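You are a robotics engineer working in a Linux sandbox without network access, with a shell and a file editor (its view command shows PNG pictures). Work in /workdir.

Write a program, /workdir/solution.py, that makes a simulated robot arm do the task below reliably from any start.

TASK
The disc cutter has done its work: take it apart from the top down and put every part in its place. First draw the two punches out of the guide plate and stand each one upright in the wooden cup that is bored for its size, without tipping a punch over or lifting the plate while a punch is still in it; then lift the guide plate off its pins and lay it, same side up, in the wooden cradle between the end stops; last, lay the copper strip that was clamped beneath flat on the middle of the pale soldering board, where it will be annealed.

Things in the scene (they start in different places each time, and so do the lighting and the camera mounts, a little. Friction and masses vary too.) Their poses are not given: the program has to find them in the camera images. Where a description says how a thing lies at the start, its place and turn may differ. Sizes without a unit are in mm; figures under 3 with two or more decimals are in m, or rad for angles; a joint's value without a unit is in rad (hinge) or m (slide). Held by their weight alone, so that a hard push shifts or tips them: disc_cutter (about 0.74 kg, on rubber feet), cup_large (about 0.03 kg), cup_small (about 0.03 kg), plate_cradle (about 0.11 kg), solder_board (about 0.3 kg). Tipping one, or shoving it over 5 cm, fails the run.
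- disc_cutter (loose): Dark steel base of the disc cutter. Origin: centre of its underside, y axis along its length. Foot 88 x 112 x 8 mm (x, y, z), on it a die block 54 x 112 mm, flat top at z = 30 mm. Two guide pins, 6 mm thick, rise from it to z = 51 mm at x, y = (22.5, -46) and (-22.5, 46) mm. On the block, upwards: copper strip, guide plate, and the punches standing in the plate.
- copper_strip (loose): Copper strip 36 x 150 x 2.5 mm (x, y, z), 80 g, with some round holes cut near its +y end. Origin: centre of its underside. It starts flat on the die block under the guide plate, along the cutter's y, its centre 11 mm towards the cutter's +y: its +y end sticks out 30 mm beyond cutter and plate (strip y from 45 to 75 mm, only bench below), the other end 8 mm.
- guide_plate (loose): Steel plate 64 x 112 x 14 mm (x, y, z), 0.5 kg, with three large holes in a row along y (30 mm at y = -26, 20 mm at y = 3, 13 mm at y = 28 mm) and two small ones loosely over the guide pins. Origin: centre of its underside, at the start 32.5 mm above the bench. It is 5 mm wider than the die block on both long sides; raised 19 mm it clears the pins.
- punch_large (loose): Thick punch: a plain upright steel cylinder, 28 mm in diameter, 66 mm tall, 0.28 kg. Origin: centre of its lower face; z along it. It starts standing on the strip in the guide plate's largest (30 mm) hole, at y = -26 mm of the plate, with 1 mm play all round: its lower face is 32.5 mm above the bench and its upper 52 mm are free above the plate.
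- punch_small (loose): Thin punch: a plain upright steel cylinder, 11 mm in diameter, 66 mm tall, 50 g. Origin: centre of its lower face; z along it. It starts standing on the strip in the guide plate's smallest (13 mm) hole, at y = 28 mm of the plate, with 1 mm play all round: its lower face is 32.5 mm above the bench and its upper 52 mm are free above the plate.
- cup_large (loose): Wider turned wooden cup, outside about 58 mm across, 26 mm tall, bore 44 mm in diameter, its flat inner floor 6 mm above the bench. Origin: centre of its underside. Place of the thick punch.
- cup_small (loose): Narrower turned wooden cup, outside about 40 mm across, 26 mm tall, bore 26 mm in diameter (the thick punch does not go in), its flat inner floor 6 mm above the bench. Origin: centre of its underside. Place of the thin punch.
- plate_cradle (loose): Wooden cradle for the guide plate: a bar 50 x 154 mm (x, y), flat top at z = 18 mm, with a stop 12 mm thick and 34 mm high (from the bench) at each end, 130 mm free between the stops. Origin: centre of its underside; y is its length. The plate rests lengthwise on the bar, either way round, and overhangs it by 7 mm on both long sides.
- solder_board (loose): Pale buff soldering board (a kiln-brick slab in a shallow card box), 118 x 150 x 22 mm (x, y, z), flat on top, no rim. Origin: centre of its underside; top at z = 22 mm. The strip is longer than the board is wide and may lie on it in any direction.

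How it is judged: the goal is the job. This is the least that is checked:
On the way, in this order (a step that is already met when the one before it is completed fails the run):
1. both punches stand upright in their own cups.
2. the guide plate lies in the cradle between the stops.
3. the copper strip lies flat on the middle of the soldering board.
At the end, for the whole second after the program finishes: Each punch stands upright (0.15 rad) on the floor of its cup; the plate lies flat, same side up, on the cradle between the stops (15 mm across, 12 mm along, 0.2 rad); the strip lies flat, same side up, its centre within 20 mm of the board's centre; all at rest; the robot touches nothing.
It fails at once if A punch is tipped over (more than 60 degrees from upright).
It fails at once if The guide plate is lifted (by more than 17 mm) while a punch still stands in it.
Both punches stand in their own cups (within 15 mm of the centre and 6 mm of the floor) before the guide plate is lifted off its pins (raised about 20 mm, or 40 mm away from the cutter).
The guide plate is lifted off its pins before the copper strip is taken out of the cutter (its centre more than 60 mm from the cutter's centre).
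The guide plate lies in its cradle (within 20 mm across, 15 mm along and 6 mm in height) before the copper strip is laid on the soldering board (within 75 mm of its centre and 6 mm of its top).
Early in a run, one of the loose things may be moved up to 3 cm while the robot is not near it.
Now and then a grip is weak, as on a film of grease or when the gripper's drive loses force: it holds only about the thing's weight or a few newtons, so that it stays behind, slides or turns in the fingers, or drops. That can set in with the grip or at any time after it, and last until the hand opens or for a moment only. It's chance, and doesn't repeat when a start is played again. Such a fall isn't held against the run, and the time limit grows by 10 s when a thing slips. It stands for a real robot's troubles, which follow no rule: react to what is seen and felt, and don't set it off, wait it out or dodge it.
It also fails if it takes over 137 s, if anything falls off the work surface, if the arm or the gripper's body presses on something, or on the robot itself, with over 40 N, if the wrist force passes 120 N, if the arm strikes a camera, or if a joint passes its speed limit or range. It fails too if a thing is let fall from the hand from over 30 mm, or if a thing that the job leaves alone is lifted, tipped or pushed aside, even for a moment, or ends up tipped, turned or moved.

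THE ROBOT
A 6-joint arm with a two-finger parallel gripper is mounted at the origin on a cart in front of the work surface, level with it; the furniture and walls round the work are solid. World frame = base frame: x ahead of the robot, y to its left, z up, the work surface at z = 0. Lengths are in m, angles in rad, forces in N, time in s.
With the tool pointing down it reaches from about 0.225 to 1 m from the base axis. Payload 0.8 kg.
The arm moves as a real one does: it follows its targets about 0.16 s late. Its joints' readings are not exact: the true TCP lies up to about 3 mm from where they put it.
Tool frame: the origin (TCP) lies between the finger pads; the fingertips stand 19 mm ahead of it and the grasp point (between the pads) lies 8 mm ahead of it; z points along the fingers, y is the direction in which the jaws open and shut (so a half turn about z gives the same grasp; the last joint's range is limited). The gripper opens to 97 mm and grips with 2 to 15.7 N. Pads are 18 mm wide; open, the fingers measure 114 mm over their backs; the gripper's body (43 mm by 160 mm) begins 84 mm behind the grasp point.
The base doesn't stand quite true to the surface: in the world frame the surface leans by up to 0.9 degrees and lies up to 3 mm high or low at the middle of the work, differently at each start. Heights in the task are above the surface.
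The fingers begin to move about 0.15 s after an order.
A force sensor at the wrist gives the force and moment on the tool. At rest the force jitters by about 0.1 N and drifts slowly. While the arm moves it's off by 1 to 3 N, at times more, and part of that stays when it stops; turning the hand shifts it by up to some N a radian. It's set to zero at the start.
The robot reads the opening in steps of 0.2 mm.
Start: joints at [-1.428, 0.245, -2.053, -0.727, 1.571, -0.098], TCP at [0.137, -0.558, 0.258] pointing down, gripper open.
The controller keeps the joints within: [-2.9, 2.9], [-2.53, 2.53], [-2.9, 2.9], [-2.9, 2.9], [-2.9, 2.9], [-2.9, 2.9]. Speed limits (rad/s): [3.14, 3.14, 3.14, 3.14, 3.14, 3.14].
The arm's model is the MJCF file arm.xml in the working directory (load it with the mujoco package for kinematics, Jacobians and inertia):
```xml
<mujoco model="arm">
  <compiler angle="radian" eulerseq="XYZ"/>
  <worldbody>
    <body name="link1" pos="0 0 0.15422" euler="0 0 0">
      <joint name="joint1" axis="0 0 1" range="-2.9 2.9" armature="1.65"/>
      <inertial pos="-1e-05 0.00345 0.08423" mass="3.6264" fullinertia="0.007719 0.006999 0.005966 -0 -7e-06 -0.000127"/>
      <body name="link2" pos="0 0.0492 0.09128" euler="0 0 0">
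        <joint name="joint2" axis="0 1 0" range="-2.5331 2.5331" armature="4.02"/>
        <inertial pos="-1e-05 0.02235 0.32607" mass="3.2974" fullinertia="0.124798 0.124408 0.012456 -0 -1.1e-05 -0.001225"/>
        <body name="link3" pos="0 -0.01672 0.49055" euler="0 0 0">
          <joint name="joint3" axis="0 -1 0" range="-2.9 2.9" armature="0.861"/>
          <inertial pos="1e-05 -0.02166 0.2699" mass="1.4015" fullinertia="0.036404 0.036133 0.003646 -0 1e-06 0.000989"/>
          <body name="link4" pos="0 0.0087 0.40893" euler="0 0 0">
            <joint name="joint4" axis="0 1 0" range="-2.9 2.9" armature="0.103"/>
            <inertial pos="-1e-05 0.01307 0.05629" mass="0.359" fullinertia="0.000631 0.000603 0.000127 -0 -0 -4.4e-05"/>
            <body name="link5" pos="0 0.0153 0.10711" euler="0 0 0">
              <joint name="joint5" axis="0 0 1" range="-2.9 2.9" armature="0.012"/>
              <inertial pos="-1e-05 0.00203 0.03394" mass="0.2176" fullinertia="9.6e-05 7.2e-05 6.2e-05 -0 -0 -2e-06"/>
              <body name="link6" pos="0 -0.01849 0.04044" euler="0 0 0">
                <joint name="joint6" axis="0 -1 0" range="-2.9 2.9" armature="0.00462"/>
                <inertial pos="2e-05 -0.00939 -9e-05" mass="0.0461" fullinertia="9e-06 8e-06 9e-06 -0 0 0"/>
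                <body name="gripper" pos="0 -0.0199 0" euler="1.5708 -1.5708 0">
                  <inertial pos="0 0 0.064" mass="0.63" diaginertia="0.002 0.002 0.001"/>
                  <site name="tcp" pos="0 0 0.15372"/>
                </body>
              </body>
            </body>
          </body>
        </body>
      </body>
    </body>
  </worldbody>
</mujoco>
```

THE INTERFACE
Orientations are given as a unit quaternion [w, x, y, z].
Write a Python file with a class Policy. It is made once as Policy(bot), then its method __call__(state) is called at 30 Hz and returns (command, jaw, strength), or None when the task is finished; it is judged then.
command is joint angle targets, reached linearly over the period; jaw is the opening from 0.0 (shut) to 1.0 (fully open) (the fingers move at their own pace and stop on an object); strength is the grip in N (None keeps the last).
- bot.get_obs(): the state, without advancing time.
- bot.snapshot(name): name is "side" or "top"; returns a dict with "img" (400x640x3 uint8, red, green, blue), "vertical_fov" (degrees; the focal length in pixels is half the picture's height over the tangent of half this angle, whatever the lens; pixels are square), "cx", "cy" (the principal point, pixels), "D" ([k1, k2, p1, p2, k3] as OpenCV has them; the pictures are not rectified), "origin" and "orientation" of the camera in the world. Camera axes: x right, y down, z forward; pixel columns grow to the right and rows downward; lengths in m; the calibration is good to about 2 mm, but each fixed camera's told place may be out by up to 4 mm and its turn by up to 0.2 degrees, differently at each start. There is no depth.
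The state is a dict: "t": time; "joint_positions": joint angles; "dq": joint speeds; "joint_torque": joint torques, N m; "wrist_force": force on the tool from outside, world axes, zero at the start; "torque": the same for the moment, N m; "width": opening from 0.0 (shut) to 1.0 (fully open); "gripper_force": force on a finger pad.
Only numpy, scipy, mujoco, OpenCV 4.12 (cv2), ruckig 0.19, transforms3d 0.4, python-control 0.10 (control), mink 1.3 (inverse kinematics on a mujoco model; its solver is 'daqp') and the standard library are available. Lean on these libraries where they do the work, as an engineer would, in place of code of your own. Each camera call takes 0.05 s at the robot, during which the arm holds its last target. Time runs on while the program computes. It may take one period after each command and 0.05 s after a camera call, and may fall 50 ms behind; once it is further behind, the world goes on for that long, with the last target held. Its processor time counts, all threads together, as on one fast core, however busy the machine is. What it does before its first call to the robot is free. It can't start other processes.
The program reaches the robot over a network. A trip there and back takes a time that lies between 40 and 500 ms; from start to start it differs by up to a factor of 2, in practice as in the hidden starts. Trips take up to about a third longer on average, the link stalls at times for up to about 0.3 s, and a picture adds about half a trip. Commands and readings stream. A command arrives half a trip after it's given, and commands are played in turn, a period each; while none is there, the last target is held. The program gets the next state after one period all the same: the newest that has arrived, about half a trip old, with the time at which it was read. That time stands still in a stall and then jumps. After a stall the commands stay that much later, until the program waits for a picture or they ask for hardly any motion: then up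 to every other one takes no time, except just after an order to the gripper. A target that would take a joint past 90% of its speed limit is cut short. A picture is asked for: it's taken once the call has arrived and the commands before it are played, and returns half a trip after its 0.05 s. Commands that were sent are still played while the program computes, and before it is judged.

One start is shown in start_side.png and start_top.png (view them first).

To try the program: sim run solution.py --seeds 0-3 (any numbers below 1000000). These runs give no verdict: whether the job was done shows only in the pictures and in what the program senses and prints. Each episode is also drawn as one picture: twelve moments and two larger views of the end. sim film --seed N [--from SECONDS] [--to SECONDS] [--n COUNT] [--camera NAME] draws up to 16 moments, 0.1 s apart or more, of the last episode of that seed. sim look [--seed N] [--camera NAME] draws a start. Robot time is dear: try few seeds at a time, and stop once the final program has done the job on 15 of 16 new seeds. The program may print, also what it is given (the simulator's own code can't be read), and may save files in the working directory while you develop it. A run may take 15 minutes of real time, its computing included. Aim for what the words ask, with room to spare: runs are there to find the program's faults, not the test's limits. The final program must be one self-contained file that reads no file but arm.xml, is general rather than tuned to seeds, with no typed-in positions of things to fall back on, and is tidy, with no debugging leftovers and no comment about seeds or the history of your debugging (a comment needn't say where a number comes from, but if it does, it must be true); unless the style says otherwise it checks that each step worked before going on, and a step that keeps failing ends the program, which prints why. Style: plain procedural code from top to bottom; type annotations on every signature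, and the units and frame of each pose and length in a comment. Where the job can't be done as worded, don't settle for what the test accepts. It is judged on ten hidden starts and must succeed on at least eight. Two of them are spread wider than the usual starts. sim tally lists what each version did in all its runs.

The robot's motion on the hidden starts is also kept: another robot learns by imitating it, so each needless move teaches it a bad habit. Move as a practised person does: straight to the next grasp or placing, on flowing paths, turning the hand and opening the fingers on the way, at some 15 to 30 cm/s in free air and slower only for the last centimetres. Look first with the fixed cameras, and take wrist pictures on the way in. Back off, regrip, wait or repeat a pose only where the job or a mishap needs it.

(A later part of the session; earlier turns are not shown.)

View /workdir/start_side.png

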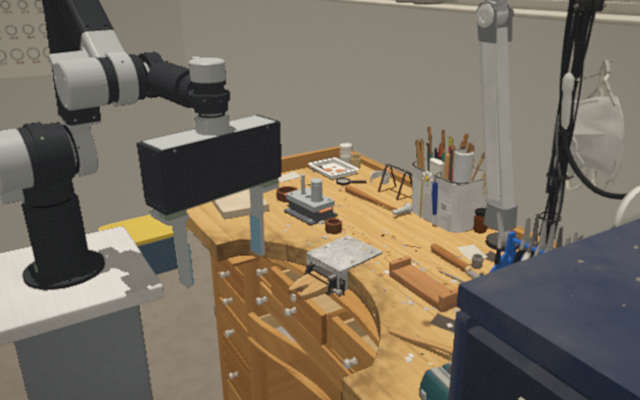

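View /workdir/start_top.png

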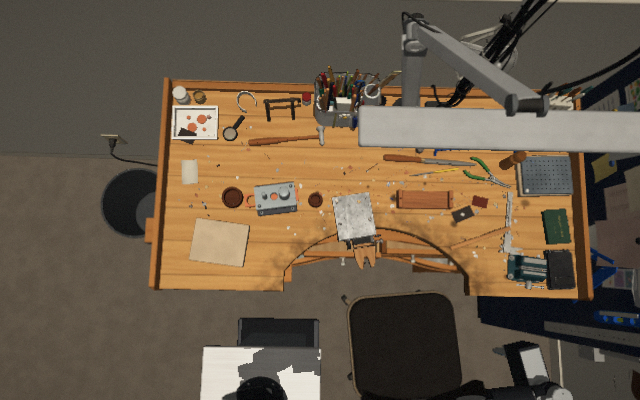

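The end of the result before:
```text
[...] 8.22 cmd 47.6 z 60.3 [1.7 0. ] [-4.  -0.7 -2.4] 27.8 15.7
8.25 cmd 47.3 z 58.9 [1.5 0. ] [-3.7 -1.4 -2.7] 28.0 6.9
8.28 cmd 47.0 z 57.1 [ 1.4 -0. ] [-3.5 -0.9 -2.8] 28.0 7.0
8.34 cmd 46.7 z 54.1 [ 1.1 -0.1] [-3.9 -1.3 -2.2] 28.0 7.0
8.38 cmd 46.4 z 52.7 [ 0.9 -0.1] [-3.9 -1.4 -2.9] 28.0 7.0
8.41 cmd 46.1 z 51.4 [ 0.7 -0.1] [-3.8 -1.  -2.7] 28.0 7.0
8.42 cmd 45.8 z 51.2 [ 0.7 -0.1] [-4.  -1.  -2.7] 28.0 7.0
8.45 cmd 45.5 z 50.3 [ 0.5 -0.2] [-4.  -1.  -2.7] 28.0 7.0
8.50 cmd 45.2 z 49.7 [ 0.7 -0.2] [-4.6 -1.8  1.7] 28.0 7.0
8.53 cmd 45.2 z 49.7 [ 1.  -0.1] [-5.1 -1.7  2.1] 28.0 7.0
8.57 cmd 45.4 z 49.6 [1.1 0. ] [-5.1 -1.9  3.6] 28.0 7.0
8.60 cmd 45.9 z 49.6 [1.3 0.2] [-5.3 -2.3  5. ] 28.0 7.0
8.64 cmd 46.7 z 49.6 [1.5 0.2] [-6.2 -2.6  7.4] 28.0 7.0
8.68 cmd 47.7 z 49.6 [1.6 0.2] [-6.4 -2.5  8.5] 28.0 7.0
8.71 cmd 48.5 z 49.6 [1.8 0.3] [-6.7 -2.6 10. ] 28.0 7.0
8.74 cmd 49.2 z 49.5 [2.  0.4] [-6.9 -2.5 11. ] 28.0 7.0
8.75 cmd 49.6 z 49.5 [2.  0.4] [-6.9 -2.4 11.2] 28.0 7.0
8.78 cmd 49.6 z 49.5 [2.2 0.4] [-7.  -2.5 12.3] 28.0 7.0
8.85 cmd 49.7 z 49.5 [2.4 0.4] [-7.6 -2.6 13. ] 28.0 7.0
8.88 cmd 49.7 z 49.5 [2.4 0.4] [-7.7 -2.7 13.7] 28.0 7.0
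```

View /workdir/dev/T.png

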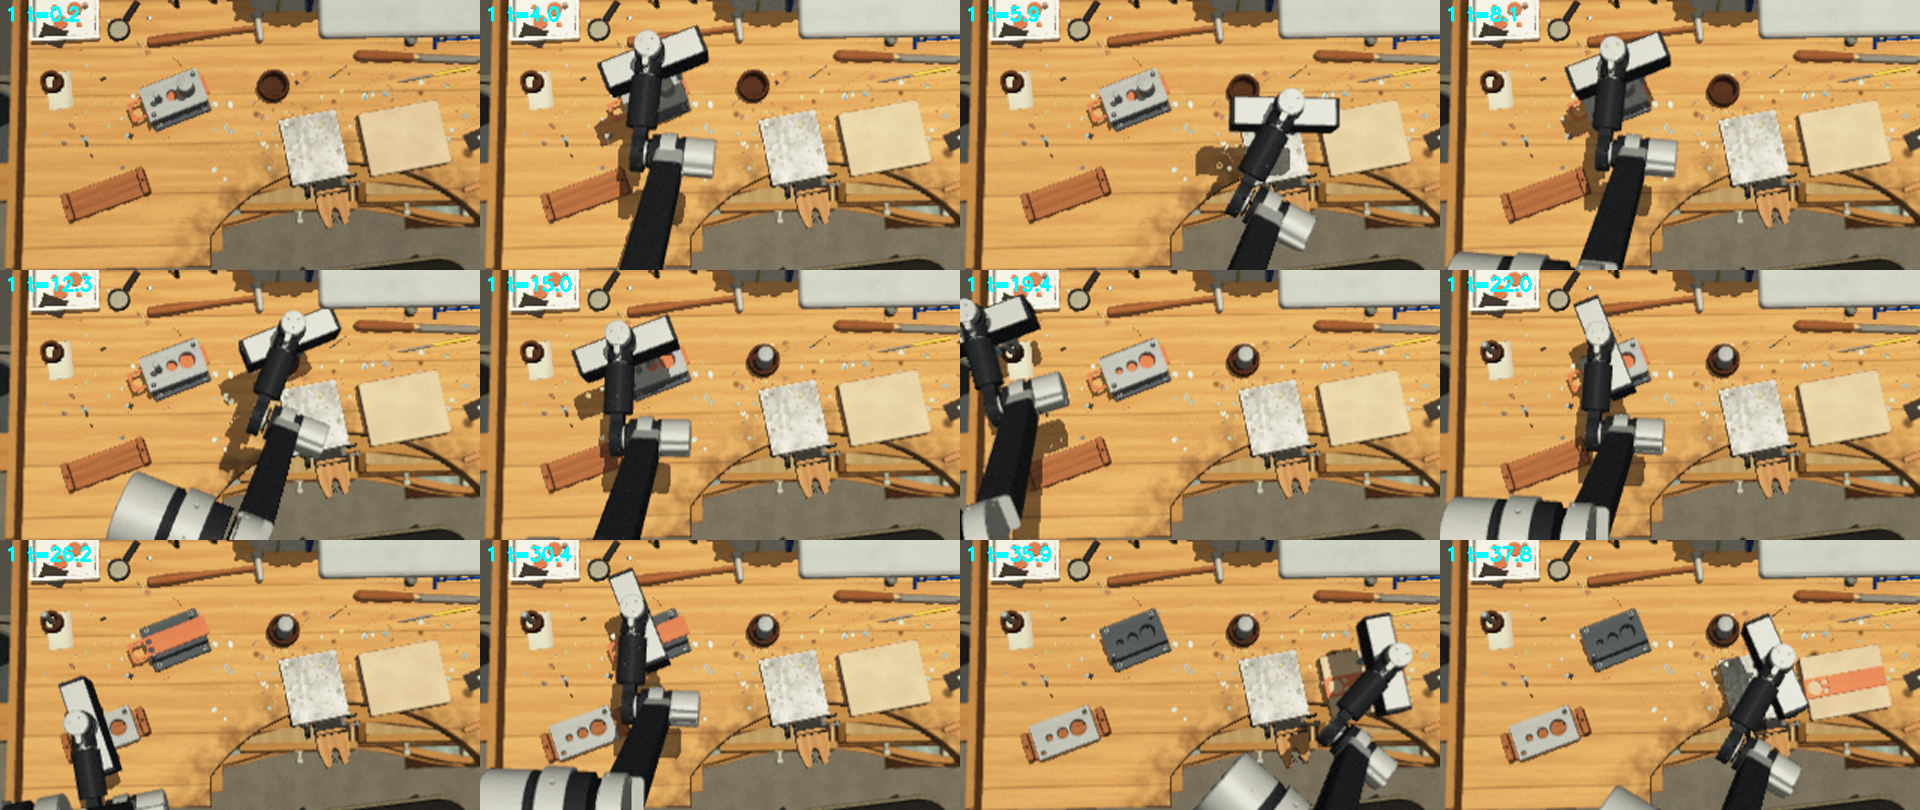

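```bash
cd /workdir/dev; python - <<'E'
import pickle,numpy as np
for s,a,b in((3,41.4,43.7),(3,47.1,48.6),(2,26.0,28.2)):
  D=pickle.load(open(f'../data/r{s}.pkl','rb')); print()
  for l in D['log']:
    if a<l[0]['t']<b: print('%.2f cmd %.1f z %.2f'%(l[0]['t'],l[1][2]*1e3,l[3][2]*1e3),((l[3]-l[1])[:2]*1e3).round(1),l[0]['wrist_force'].round(1),'%.1f %.1f'%(l[0]['width']*97,l[0]['gripper_force']))
E
```

```text

41.42 cmd 27.3 z 30.25 [ 0.4 -0.1] [ 0.  -0.6 -0.2] 46.1 0.0
41.45 cmd 27.0 z 30.00 [ 0.4 -0.1] [ 0.1 -0.4 -0.1] 46.1 0.0
41.48 cmd 26.8 z 29.75 [ 0.4 -0.1] [ 0.2 -0.3  0. ] 46.1 0.0
41.52 cmd 26.6 z 29.46 [ 0.4 -0.1] [-0.2  0.   0.3] 46.1 0.2
41.56 cmd 26.3 z 29.31 [ 0.5 -0.1] [-0.9  0.1  2.3] 46.1 1.1
41.58 cmd 26.1 z 29.26 [ 0.5 -0.1] [-1.3  0.3  3.1] 46.1 1.5
41.61 cmd 26.1 z 29.16 [ 0.6 -0.1] [-2.2  0.3  4.5] 46.1 2.2
41.66 cmd 26.3 z 29.02 [ 0.6 -0.1] [-3.9  0.6  6.5] 45.9 3.3
41.68 cmd 26.8 z 28.96 [ 0.7 -0.1] [-5.   0.6  7.6] 45.9 3.8
41.72 cmd 27.5 z 28.88 [ 0.7 -0.1] [-6.   0.7  8.9] 45.9 4.5
41.75 cmd 28.2 z 28.81 [ 0.8 -0.2] [-6.9  0.8 10.5] 45.9 5.2
41.78 cmd 28.8 z 28.82 [ 1.1 -0.2] [-1.   0.3  5.9] 45.9 2.5
41.81 cmd 29.1 z 28.74 [ 1.2 -0.2] [-4.4  0.8 10.9] 46.1 4.7
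41.83 cmd 29.2 z 28.70 [ 1.2 -0.2] [-6.   1.2 13.7] 46.1 5.9
41.86 cmd 29.2 z 28.67 [ 1.2 -0.2] [-7.6  1.3 15.9] 46.1 6.9
41.92 cmd 29.6 z 28.64 [ 1.3 -0.2] [-8.9  1.8 17.5] 46.1 7.9
42.27 cmd 29.9 z 28.62 [ 1.2 -0.2] [-8.7  1.6 19.7] 45.9 9.3
42.30 cmd 30.3 z 28.62 [ 1.2 -0.2] [-8.6  1.6 19.7] 45.9 9.4
42.33 cmd 30.7 z 28.61 [ 1.2 -0.2] [-8.5  1.6 19.7] 45.9 9.4
42.37 cmd 31.1 z 28.62 [ 1.2 -0.2] [-8.4  1.6 19.8] 45.9 9.4
42.38 cmd 31.5 z 28.62 [ 1.2 -0.2] [-8.4  1.5 19.7] 45.9 9.4
42.42 cmd 31.9 z 28.62 [ 1.2 -0.2] [-8.4  1.6 19.9] 45.9 9.5
42.45 cmd 32.3 z 28.62 [ 1.2 -0.2] [-8.3  1.6 19.8] 45.9 9.5
42.48 cmd 32.7 z 28.61 [ 1.2 -0.2] [-8.2  1.6 20. ] 45.9 9.5
42.54 cmd 33.1 z 28.61 [ 1.2 -0.2] [-7.7  1.5 20.5] 45.9 9.8
42.56 cmd 33.5 z 28.61 [ 1.2 -0.2] [-7.5  1.5 20.6] 45.9 9.9
42.59 cmd 33.8 z 28.60 [ 1.2 -0.2] [-7.1  1.5 20.9] 45.9 10.1
42.64 cmd 34.2 z 28.67 [ 1.1 -0.2] [-3.3  0.8 14.6] 45.9 7.4
42.67 cmd 34.6 z 28.83 [ 1.4 -0.2] [6.5 0.1 5.5] 44.8 3.9
42.68 cmd 35.0 z 28.90 [ 1.5 -0.1] [8.1 0.2 4.2] 44.3 3.4
42.72 cmd 35.4 z 28.93 [ 1.7 -0. ] [6.1 0.6 4.3] 40.3 3.6
42.76 cmd 35.4 z 28.85 [ 1.5 -0. ] [4.2 0.1 6.5] 36.7 5.7
42.79 cmd 35.6 z 28.91 [ 1.4 -0. ] [ 5.4 -0.1  3.4] 36.9 3.9
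42.83 cmd 36.1 z 29.00 [1.1 0. ] [ 5.4 -0.3  1.8] 36.7 3.6
42.86 cmd 37.0 z 29.05 [0.8 0.1] [ 4.6 -0.1  0.6] 36.7 3.4
42.90 cmd 38.0 z 29.24 [0.4 0.1] [ 2.8 -0.2  1.5] 36.4 4.1
42.93 cmd 39.2 z 29.46 [-0.   0.2] [0.9 0.1 0.1] 36.2 4.0
42.98 cmd 40.6 z 29.90 [-0.5  0.2] [ 0.1 -0.  -1.2] 35.5 15.5
43.01 cmd 42.2 z 30.65 [-0.4  0.2] [-0.3 -0.2 -1.5] 35.5 15.5
43.04 cmd 44.1 z 31.51 [-0.2  0.2] [-0.2 -0.3 -1.4] 35.5 15.5
43.07 cmd 46.8 z 32.15 [-0.   0.2] [-0.3 -0.1 -1.3] 35.5 15.5
43.10 cmd 50.2 z 32.92 [0.1 0.1] [-0.   0.  -1.3] 35.5 15.5
43.13 cmd 54.3 z 33.65 [0.2 0.1] [-0.2 -0.2 -1.1] 35.5 15.5
43.17 cmd 58.8 z 34.42 [0.2 0.1] [-0.3  0.  -0.9] 35.5 15.5
43.19 cmd 63.6 z 35.06 [0.3 0.1] [-0.5  0.  -0.9] 35.5 15.5
43.23 cmd 68.5 z 36.04 [0.3 0.1] [-0.6 -0.2 -1.1] 35.5 15.5
43.27 cmd 73.4 z 37.78 [0.2 0. ] [-0.3  0.  -0.9] 35.5 15.5
43.31 cmd 78.0 z 39.17 [0.1 0.1] [-0.4 -0.  -1.1] 35.5 15.5
43.32 cmd 82.3 z 39.54 [0.1 0.3] [-0.5  0.1 -1.3] 35.5 15.5
43.35 cmd 86.0 z 41.25 [0.1 0.8] [-0.3 -0.1 -2. ] 35.5 15.5
43.40 cmd 89.1 z 44.53 [0.1 1.8] [-0.5 -0.6 -1.4] 35.5 15.5
43.43 cmd 91.3 z 47.30 [0.3 3.5] [-0.2 -0.5 -1.2] 35.5 15.5
43.47 cmd 92.7 z 50.61 [0.4 6. ] [-0.3 -0.5 -1. ] 35.5 15.5
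43.50 cmd 93.5 z 54.41 [0.7 9.5] [ 0.1 -0.5 -1.5] 35.5 15.5
43.53 cmd 93.9 z 58.60 [ 1.1 14. ] [ 0.5  0.5 -2.2] 35.5 15.5
43.58 cmd 94.0 z 64.17 [ 1.5 19.5] [ 0.9 -0.2 -0.6] 35.5 15.5
43.61 cmd 94.0 z 68.69 [ 2.1 26. ] [ 1.2 -0.2 -1.1] 35.5 15.5
43.63 cmd 94.0 z 72.01 [ 2.9 33.3] [ 1.1 -0.5 -1. ] 35.5 15.5
43.66 cmd 94.0 z 75.21 [ 3.8 41.3] [ 0.7 -0.5 -0.6] 35.5 15.5

47.11 cmd 15.7 z 18.98 [-0.2 -0.2] [-0.3  0.1 -0.2] 36.0 4.7
47.14 cmd 15.4 z 18.93 [-0.1 -0.3] [-1.2  1.1  3.6] 36.0 7.0
47.16 cmd 15.4 z 18.94 [-0.  -0.3] [-1.3  1.3  3.7] 36.0 6.8
47.19 cmd 15.6 z 18.90 [ 0.1 -0.4] [-1.6  1.4  4.9] 36.0 7.5
47.23 cmd 16.1 z 18.90 [ 0.2 -0.5] [-2.   1.7  6.3] 36.0 8.3
47.26 cmd 16.9 z 18.88 [ 0.3 -0.6] [-2.3  1.7  7.6] 36.0 9.1
47.31 cmd 17.7 z 18.85 [ 0.4 -0.7] [-3.1  2.   9.1] 36.0 10.1
47.34 cmd 18.4 z 18.82 [ 0.6 -0.8] [-3.1  2.3 10.2] 35.9 10.8
47.38 cmd 18.8 z 18.81 [ 0.7 -0.9] [-3.6  2.5 11.5] 35.9 11.4
47.40 cmd 18.9 z 18.80 [ 0.8 -1. ] [-3.8  2.9 12.4] 35.9 11.9
47.43 cmd 18.9 z 18.78 [ 0.9 -1.1] [-3.9  3.1 13.3] 35.9 12.6
47.47 cmd 19.0 z 18.76 [ 1.  -1.2] [-4.   3.1 14.1] 35.9 13.0
47.83 cmd 19.2 z 18.90 [ 0.4 -2.2] [-5.6 -0.6 16.4] 51.9 8.2
47.85 cmd 19.7 z 18.90 [ 0.4 -2.2] [-5.6 -0.6 16.3] 51.9 8.2
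47.88 cmd 20.7 z 18.90 [ 0.4 -2.2] [-5.6 -0.5 16.3] 51.9 8.2
47.91 cmd 22.4 z 18.91 [ 0.4 -2.2] [-5.6 -0.5 16.4] 51.9 8.3
47.92 cmd 24.9 z 18.90 [ 0.4 -2.2] [-5.7 -0.5 16.4] 51.9 8.3
47.95 cmd 28.4 z 18.89 [ 0.4 -2.2] [-5.7 -0.5 16.4] 51.9 8.3
48.03 cmd 32.7 z 18.90 [ 0.4 -2.2] [-5.4 -0.7 16.8] 51.9 8.4
48.03 cmd 37.7 z 18.90 [ 0.4 -2.2] [-5.4 -0.7 16.8] 51.9 8.4
48.07 cmd 43.2 z 18.90 [ 0.4 -2.2] [-5.4 -0.7 16.8] 51.9 8.4
48.12 cmd 49.0 z 18.90 [ 0.4 -2.2] [-5.5 -0.7 16.8] 51.9 8.4
48.16 cmd 54.9 z 18.89 [ 0.4 -2.2] [-5.3 -0.9 17. ] 51.9 8.6
48.17 cmd 60.9 z 18.89 [ 0.4 -2.2] [-5.  -1.1 17. ] 51.9 8.6
48.20 cmd 66.8 z 18.92 [ 0.4 -2.2] [-3.2 -2.3 15.3] 51.9 7.7
48.27 cmd 72.5 z 19.07 [-0.1 -1.4] [ 2.1 -1.9  5.4] 52.0 2.6
48.29 cmd 77.8 z 19.18 [-0.8 -0.8] [ 1.1 -0.5  1.2] 52.0 0.7
48.33 cmd 82.4 z 19.80 [-1.7 -0.3] [ 0.3  0.5 -1.1] 52.0 0.0
48.37 cmd 86.3 z 22.51 [-2.3 -0.3] [ 0.1  0.3 -1.1] 52.0 0.0
48.40 cmd 89.4 z 26.24 [-2.5 -1.4] [ 0.2  0.5 -1.1] 52.0 0.0
48.43 cmd 91.5 z 31.14 [-2.5 -3.1] [ 0.1  0.7 -0.7] 52.0 0.0
48.47 cmd 92.8 z 36.86 [-2.7 -5.8] [ 0.3  0.7 -0.6] 52.0 0.0
48.49 cmd 93.6 z 41.48 [-2.9 -9.5] [ 0.4  0.3 -0.7] 52.0 0.0
48.52 cmd 93.9 z 47.68 [ -3.4 -14.1] [ 0.4  0.5 -0.6] 52.0 0.0
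48.55 cmd 94.0 z 52.24 [ -4.  -19.6] [-0.   0.9 -0.5] 52.0 0.0
48.58 cmd 94.0 z 58.09 [ -4.9 -26. ] [-0.2  0.2 -0.2] 52.0 0.0

26.02 cmd 29.1 z 31.94 [-0.1  0. ] [-1.4  1.3  0.4] 46.1 0.0
26.06 cmd 28.8 z 31.69 [-0.1  0. ] [-1.5  1.4  0.2] 46.1 0.0
26.10 cmd 28.6 z 31.39 [-0.1  0. ] [-1.4  1.   0.4] 46.1 0.0
26.12 cmd 28.4 z 31.26 [-0.1  0. ] [-2.2  1.1  2.3] 46.1 1.1
26.18 cmd 28.1 z 31.15 [0. 0.] [-5.5  1.2  7.5] 46.1 3.7
26.20 cmd 28.2 z 31.12 [0. 0.] [-6.4  1.3  8.7] 46.1 4.3
26.22 cmd 28.4 z 31.11 [0.1 0. ] [-7.   1.5  9.5] 46.1 4.6
26.25 cmd 28.8 z 31.08 [0.1 0. ] [-8.4  1.4 11.3] 46.1 5.5
26.29 cmd 29.5 z 31.04 [0.1 0. ] [-10.2   1.6  13.7] 46.1 6.8
26.32 cmd 30.2 z 31.01 [0.2 0. ] [-11.8   1.8  15.8] 46.1 7.9
26.37 cmd 30.8 z 30.98 [0.2 0. ] [-13.6   1.9  18.3] 46.1 9.2
26.37 cmd 31.1 z 30.98 [0.2 0. ] [-13.6   1.9  18.3] 46.1 9.2
26.37 cmd 31.1 z 30.98 [0.2 0. ] [-13.6   1.9  18.3] 46.1 9.2
26.37 cmd 31.1 z 30.98 [0.2 0. ] [-13.6   1.9  18.3] 46.1 9.2
26.37 cmd 31.5 z 30.98 [0.2 0. ] [-13.6   1.9  18.3] 46.1 9.2
26.90 cmd 31.9 z 30.95 [ 1.  -0.2] [-10.2   0.8  22.1] 47.8 11.0
26.93 cmd 32.3 z 30.94 [ 1.  -0.2] [-10.2   0.9  22.3] 47.8 11.1
26.97 cmd 32.7 z 30.93 [ 0.9 -0.2] [-10.2   0.8  22.4] 47.8 11.2
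26.98 cmd 33.1 z 30.93 [ 1.  -0.2] [-10.2   0.9  22.5] 47.8 11.2
27.02 cmd 33.5 z 30.94 [ 1.  -0.2] [-10.2   0.8  22.5] 47.8 11.3
27.07 cmd 33.8 z 30.93 [ 0.9 -0.2] [-10.2   1.   22.9] 47.8 11.4
27.08 cmd 34.2 z 30.92 [ 0.9 -0.2] [-10.5   1.   22.9] 47.8 11.5
27.13 cmd 34.6 z 30.93 [ 1.  -0.2] [-10.2   0.7  22.4] 48.0 11.2
27.17 cmd 35.0 z 30.91 [ 1.1 -0.2] [-10.2   0.6  22.9] 48.0 11.4
27.20 cmd 35.4 z 30.90 [ 1.  -0.2] [-10.1   0.7  22.5] 48.0 11.3
27.22 cmd 35.8 z 30.90 [ 1.  -0.2] [-9.9  0.9 21.3] 48.0 10.7
27.27 cmd 36.2 z 30.92 [ 0.7 -0.1] [-9.9  1.7 19. ] 47.3 9.5
27.29 cmd 36.6 z 30.94 [ 0.6 -0.1] [-9.6  1.8 17.5] 46.9 8.8
27.32 cmd 37.0 z 30.98 [ 0.4 -0.1] [-8.2  2.  14.9] 46.8 7.6
27.37 cmd 37.4 z 31.03 [ 0.3 -0. ] [-7.4  2.5 12.4] 46.4 6.1
27.40 cmd 37.7 z 31.06 [ 0.1 -0. ] [-6.5  2.4 10.4] 46.1 5.1
27.43 cmd 38.1 z 31.12 [0. 0.] [-5.1  2.3  7.9] 45.2 3.9
27.47 cmd 38.2 z 31.21 [-0.1 -0. ] [-5.1  2.   6.7] 36.0 4.6
27.48 cmd 38.4 z 31.26 [-0.1 -0. ] [-2.5  1.5  4.4] 35.9 5.6
27.51 cmd 38.9 z 31.30 [-0.1 -0. ] [-0.1  1.5  1. ] 35.9 4.6
27.57 cmd 39.7 z 31.38 [-0.7 -0. ] [-0.9  0.8 -0.8] 35.9 4.0
27.59 cmd 40.7 z 31.53 [-0.9  0. ] [-1.8  1.  -1.2] 35.9 4.0
27.62 cmd 42.0 z 32.11 [-1.  0.] [-1.5  1.  -1.1] 35.2 15.7
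27.66 cmd 43.3 z 32.94 [-0.8 -0. ] [-1.6  1.  -0.8] 35.2 15.7
27.68 cmd 44.9 z 33.65 [-0.7 -0. ] [-1.3  1.3 -1. ] 35.2 15.7
27.73 cmd 46.9 z 34.98 [-0.4 -0. ] [-1.4  1.9 -0.8] 35.2 15.7
27.77 cmd 49.3 z 35.80 [-0.2 -0. ] [-1.4  1.2 -1. ] 35.2 15.7
27.80 cmd 52.2 z 36.57 [-0.1 -0.1] [-1.2  0.9 -1. ] 35.2 15.7
27.83 cmd 55.4 z 37.40 [-0.1 -0.1] [-1.9  0.8 -1.1] 35.2 15.7
27.86 cmd 58.7 z 38.06 [-0.  -0.1] [-1.8  1.2 -1.1] 35.2 15.7
27.90 cmd 62.0 z 39.37 [0.  0.1] [-1.4  1.3 -0.8] 35.2 15.7
27.93 cmd 65.1 z 40.60 [0.1 0.5] [-1.8  1.3 -1.3] 35.2 15.7
27.97 cmd 67.8 z 41.99 [0.2 1.5] [-1.   1.5 -0.9] 35.2 15.7
27.98 cmd 70.0 z 42.37 [0.5 3. ] [-1.3  1.4 -1. ] 35.2 15.7
28.01 cmd 71.5 z 44.01 [0.8 5.4] [-1.   1.2 -1.1] 35.2 15.7
28.07 cmd 72.4 z 47.61 [1.1 8.7] [-1.4  0.8 -0.9] 35.2 15.7
28.10 cmd 72.8 z 50.11 [ 1.6 13. ] [-1.6  1.2 -0.8] 35.2 15.7
28.11 cmd 73.0 z 50.80 [ 2.4 18.3] [-1.8  1.3 -0.6] 35.2 15.7
28.13 cmd 73.0 z 52.93 [ 3.2 24.6] [-1.6  0.6 -1.1] 35.2 15.7
28.19 cmd 73.0 z 58.29 [ 4.1 31.6] [-1.7  1.3 -0.8] 35.2 15.7
```

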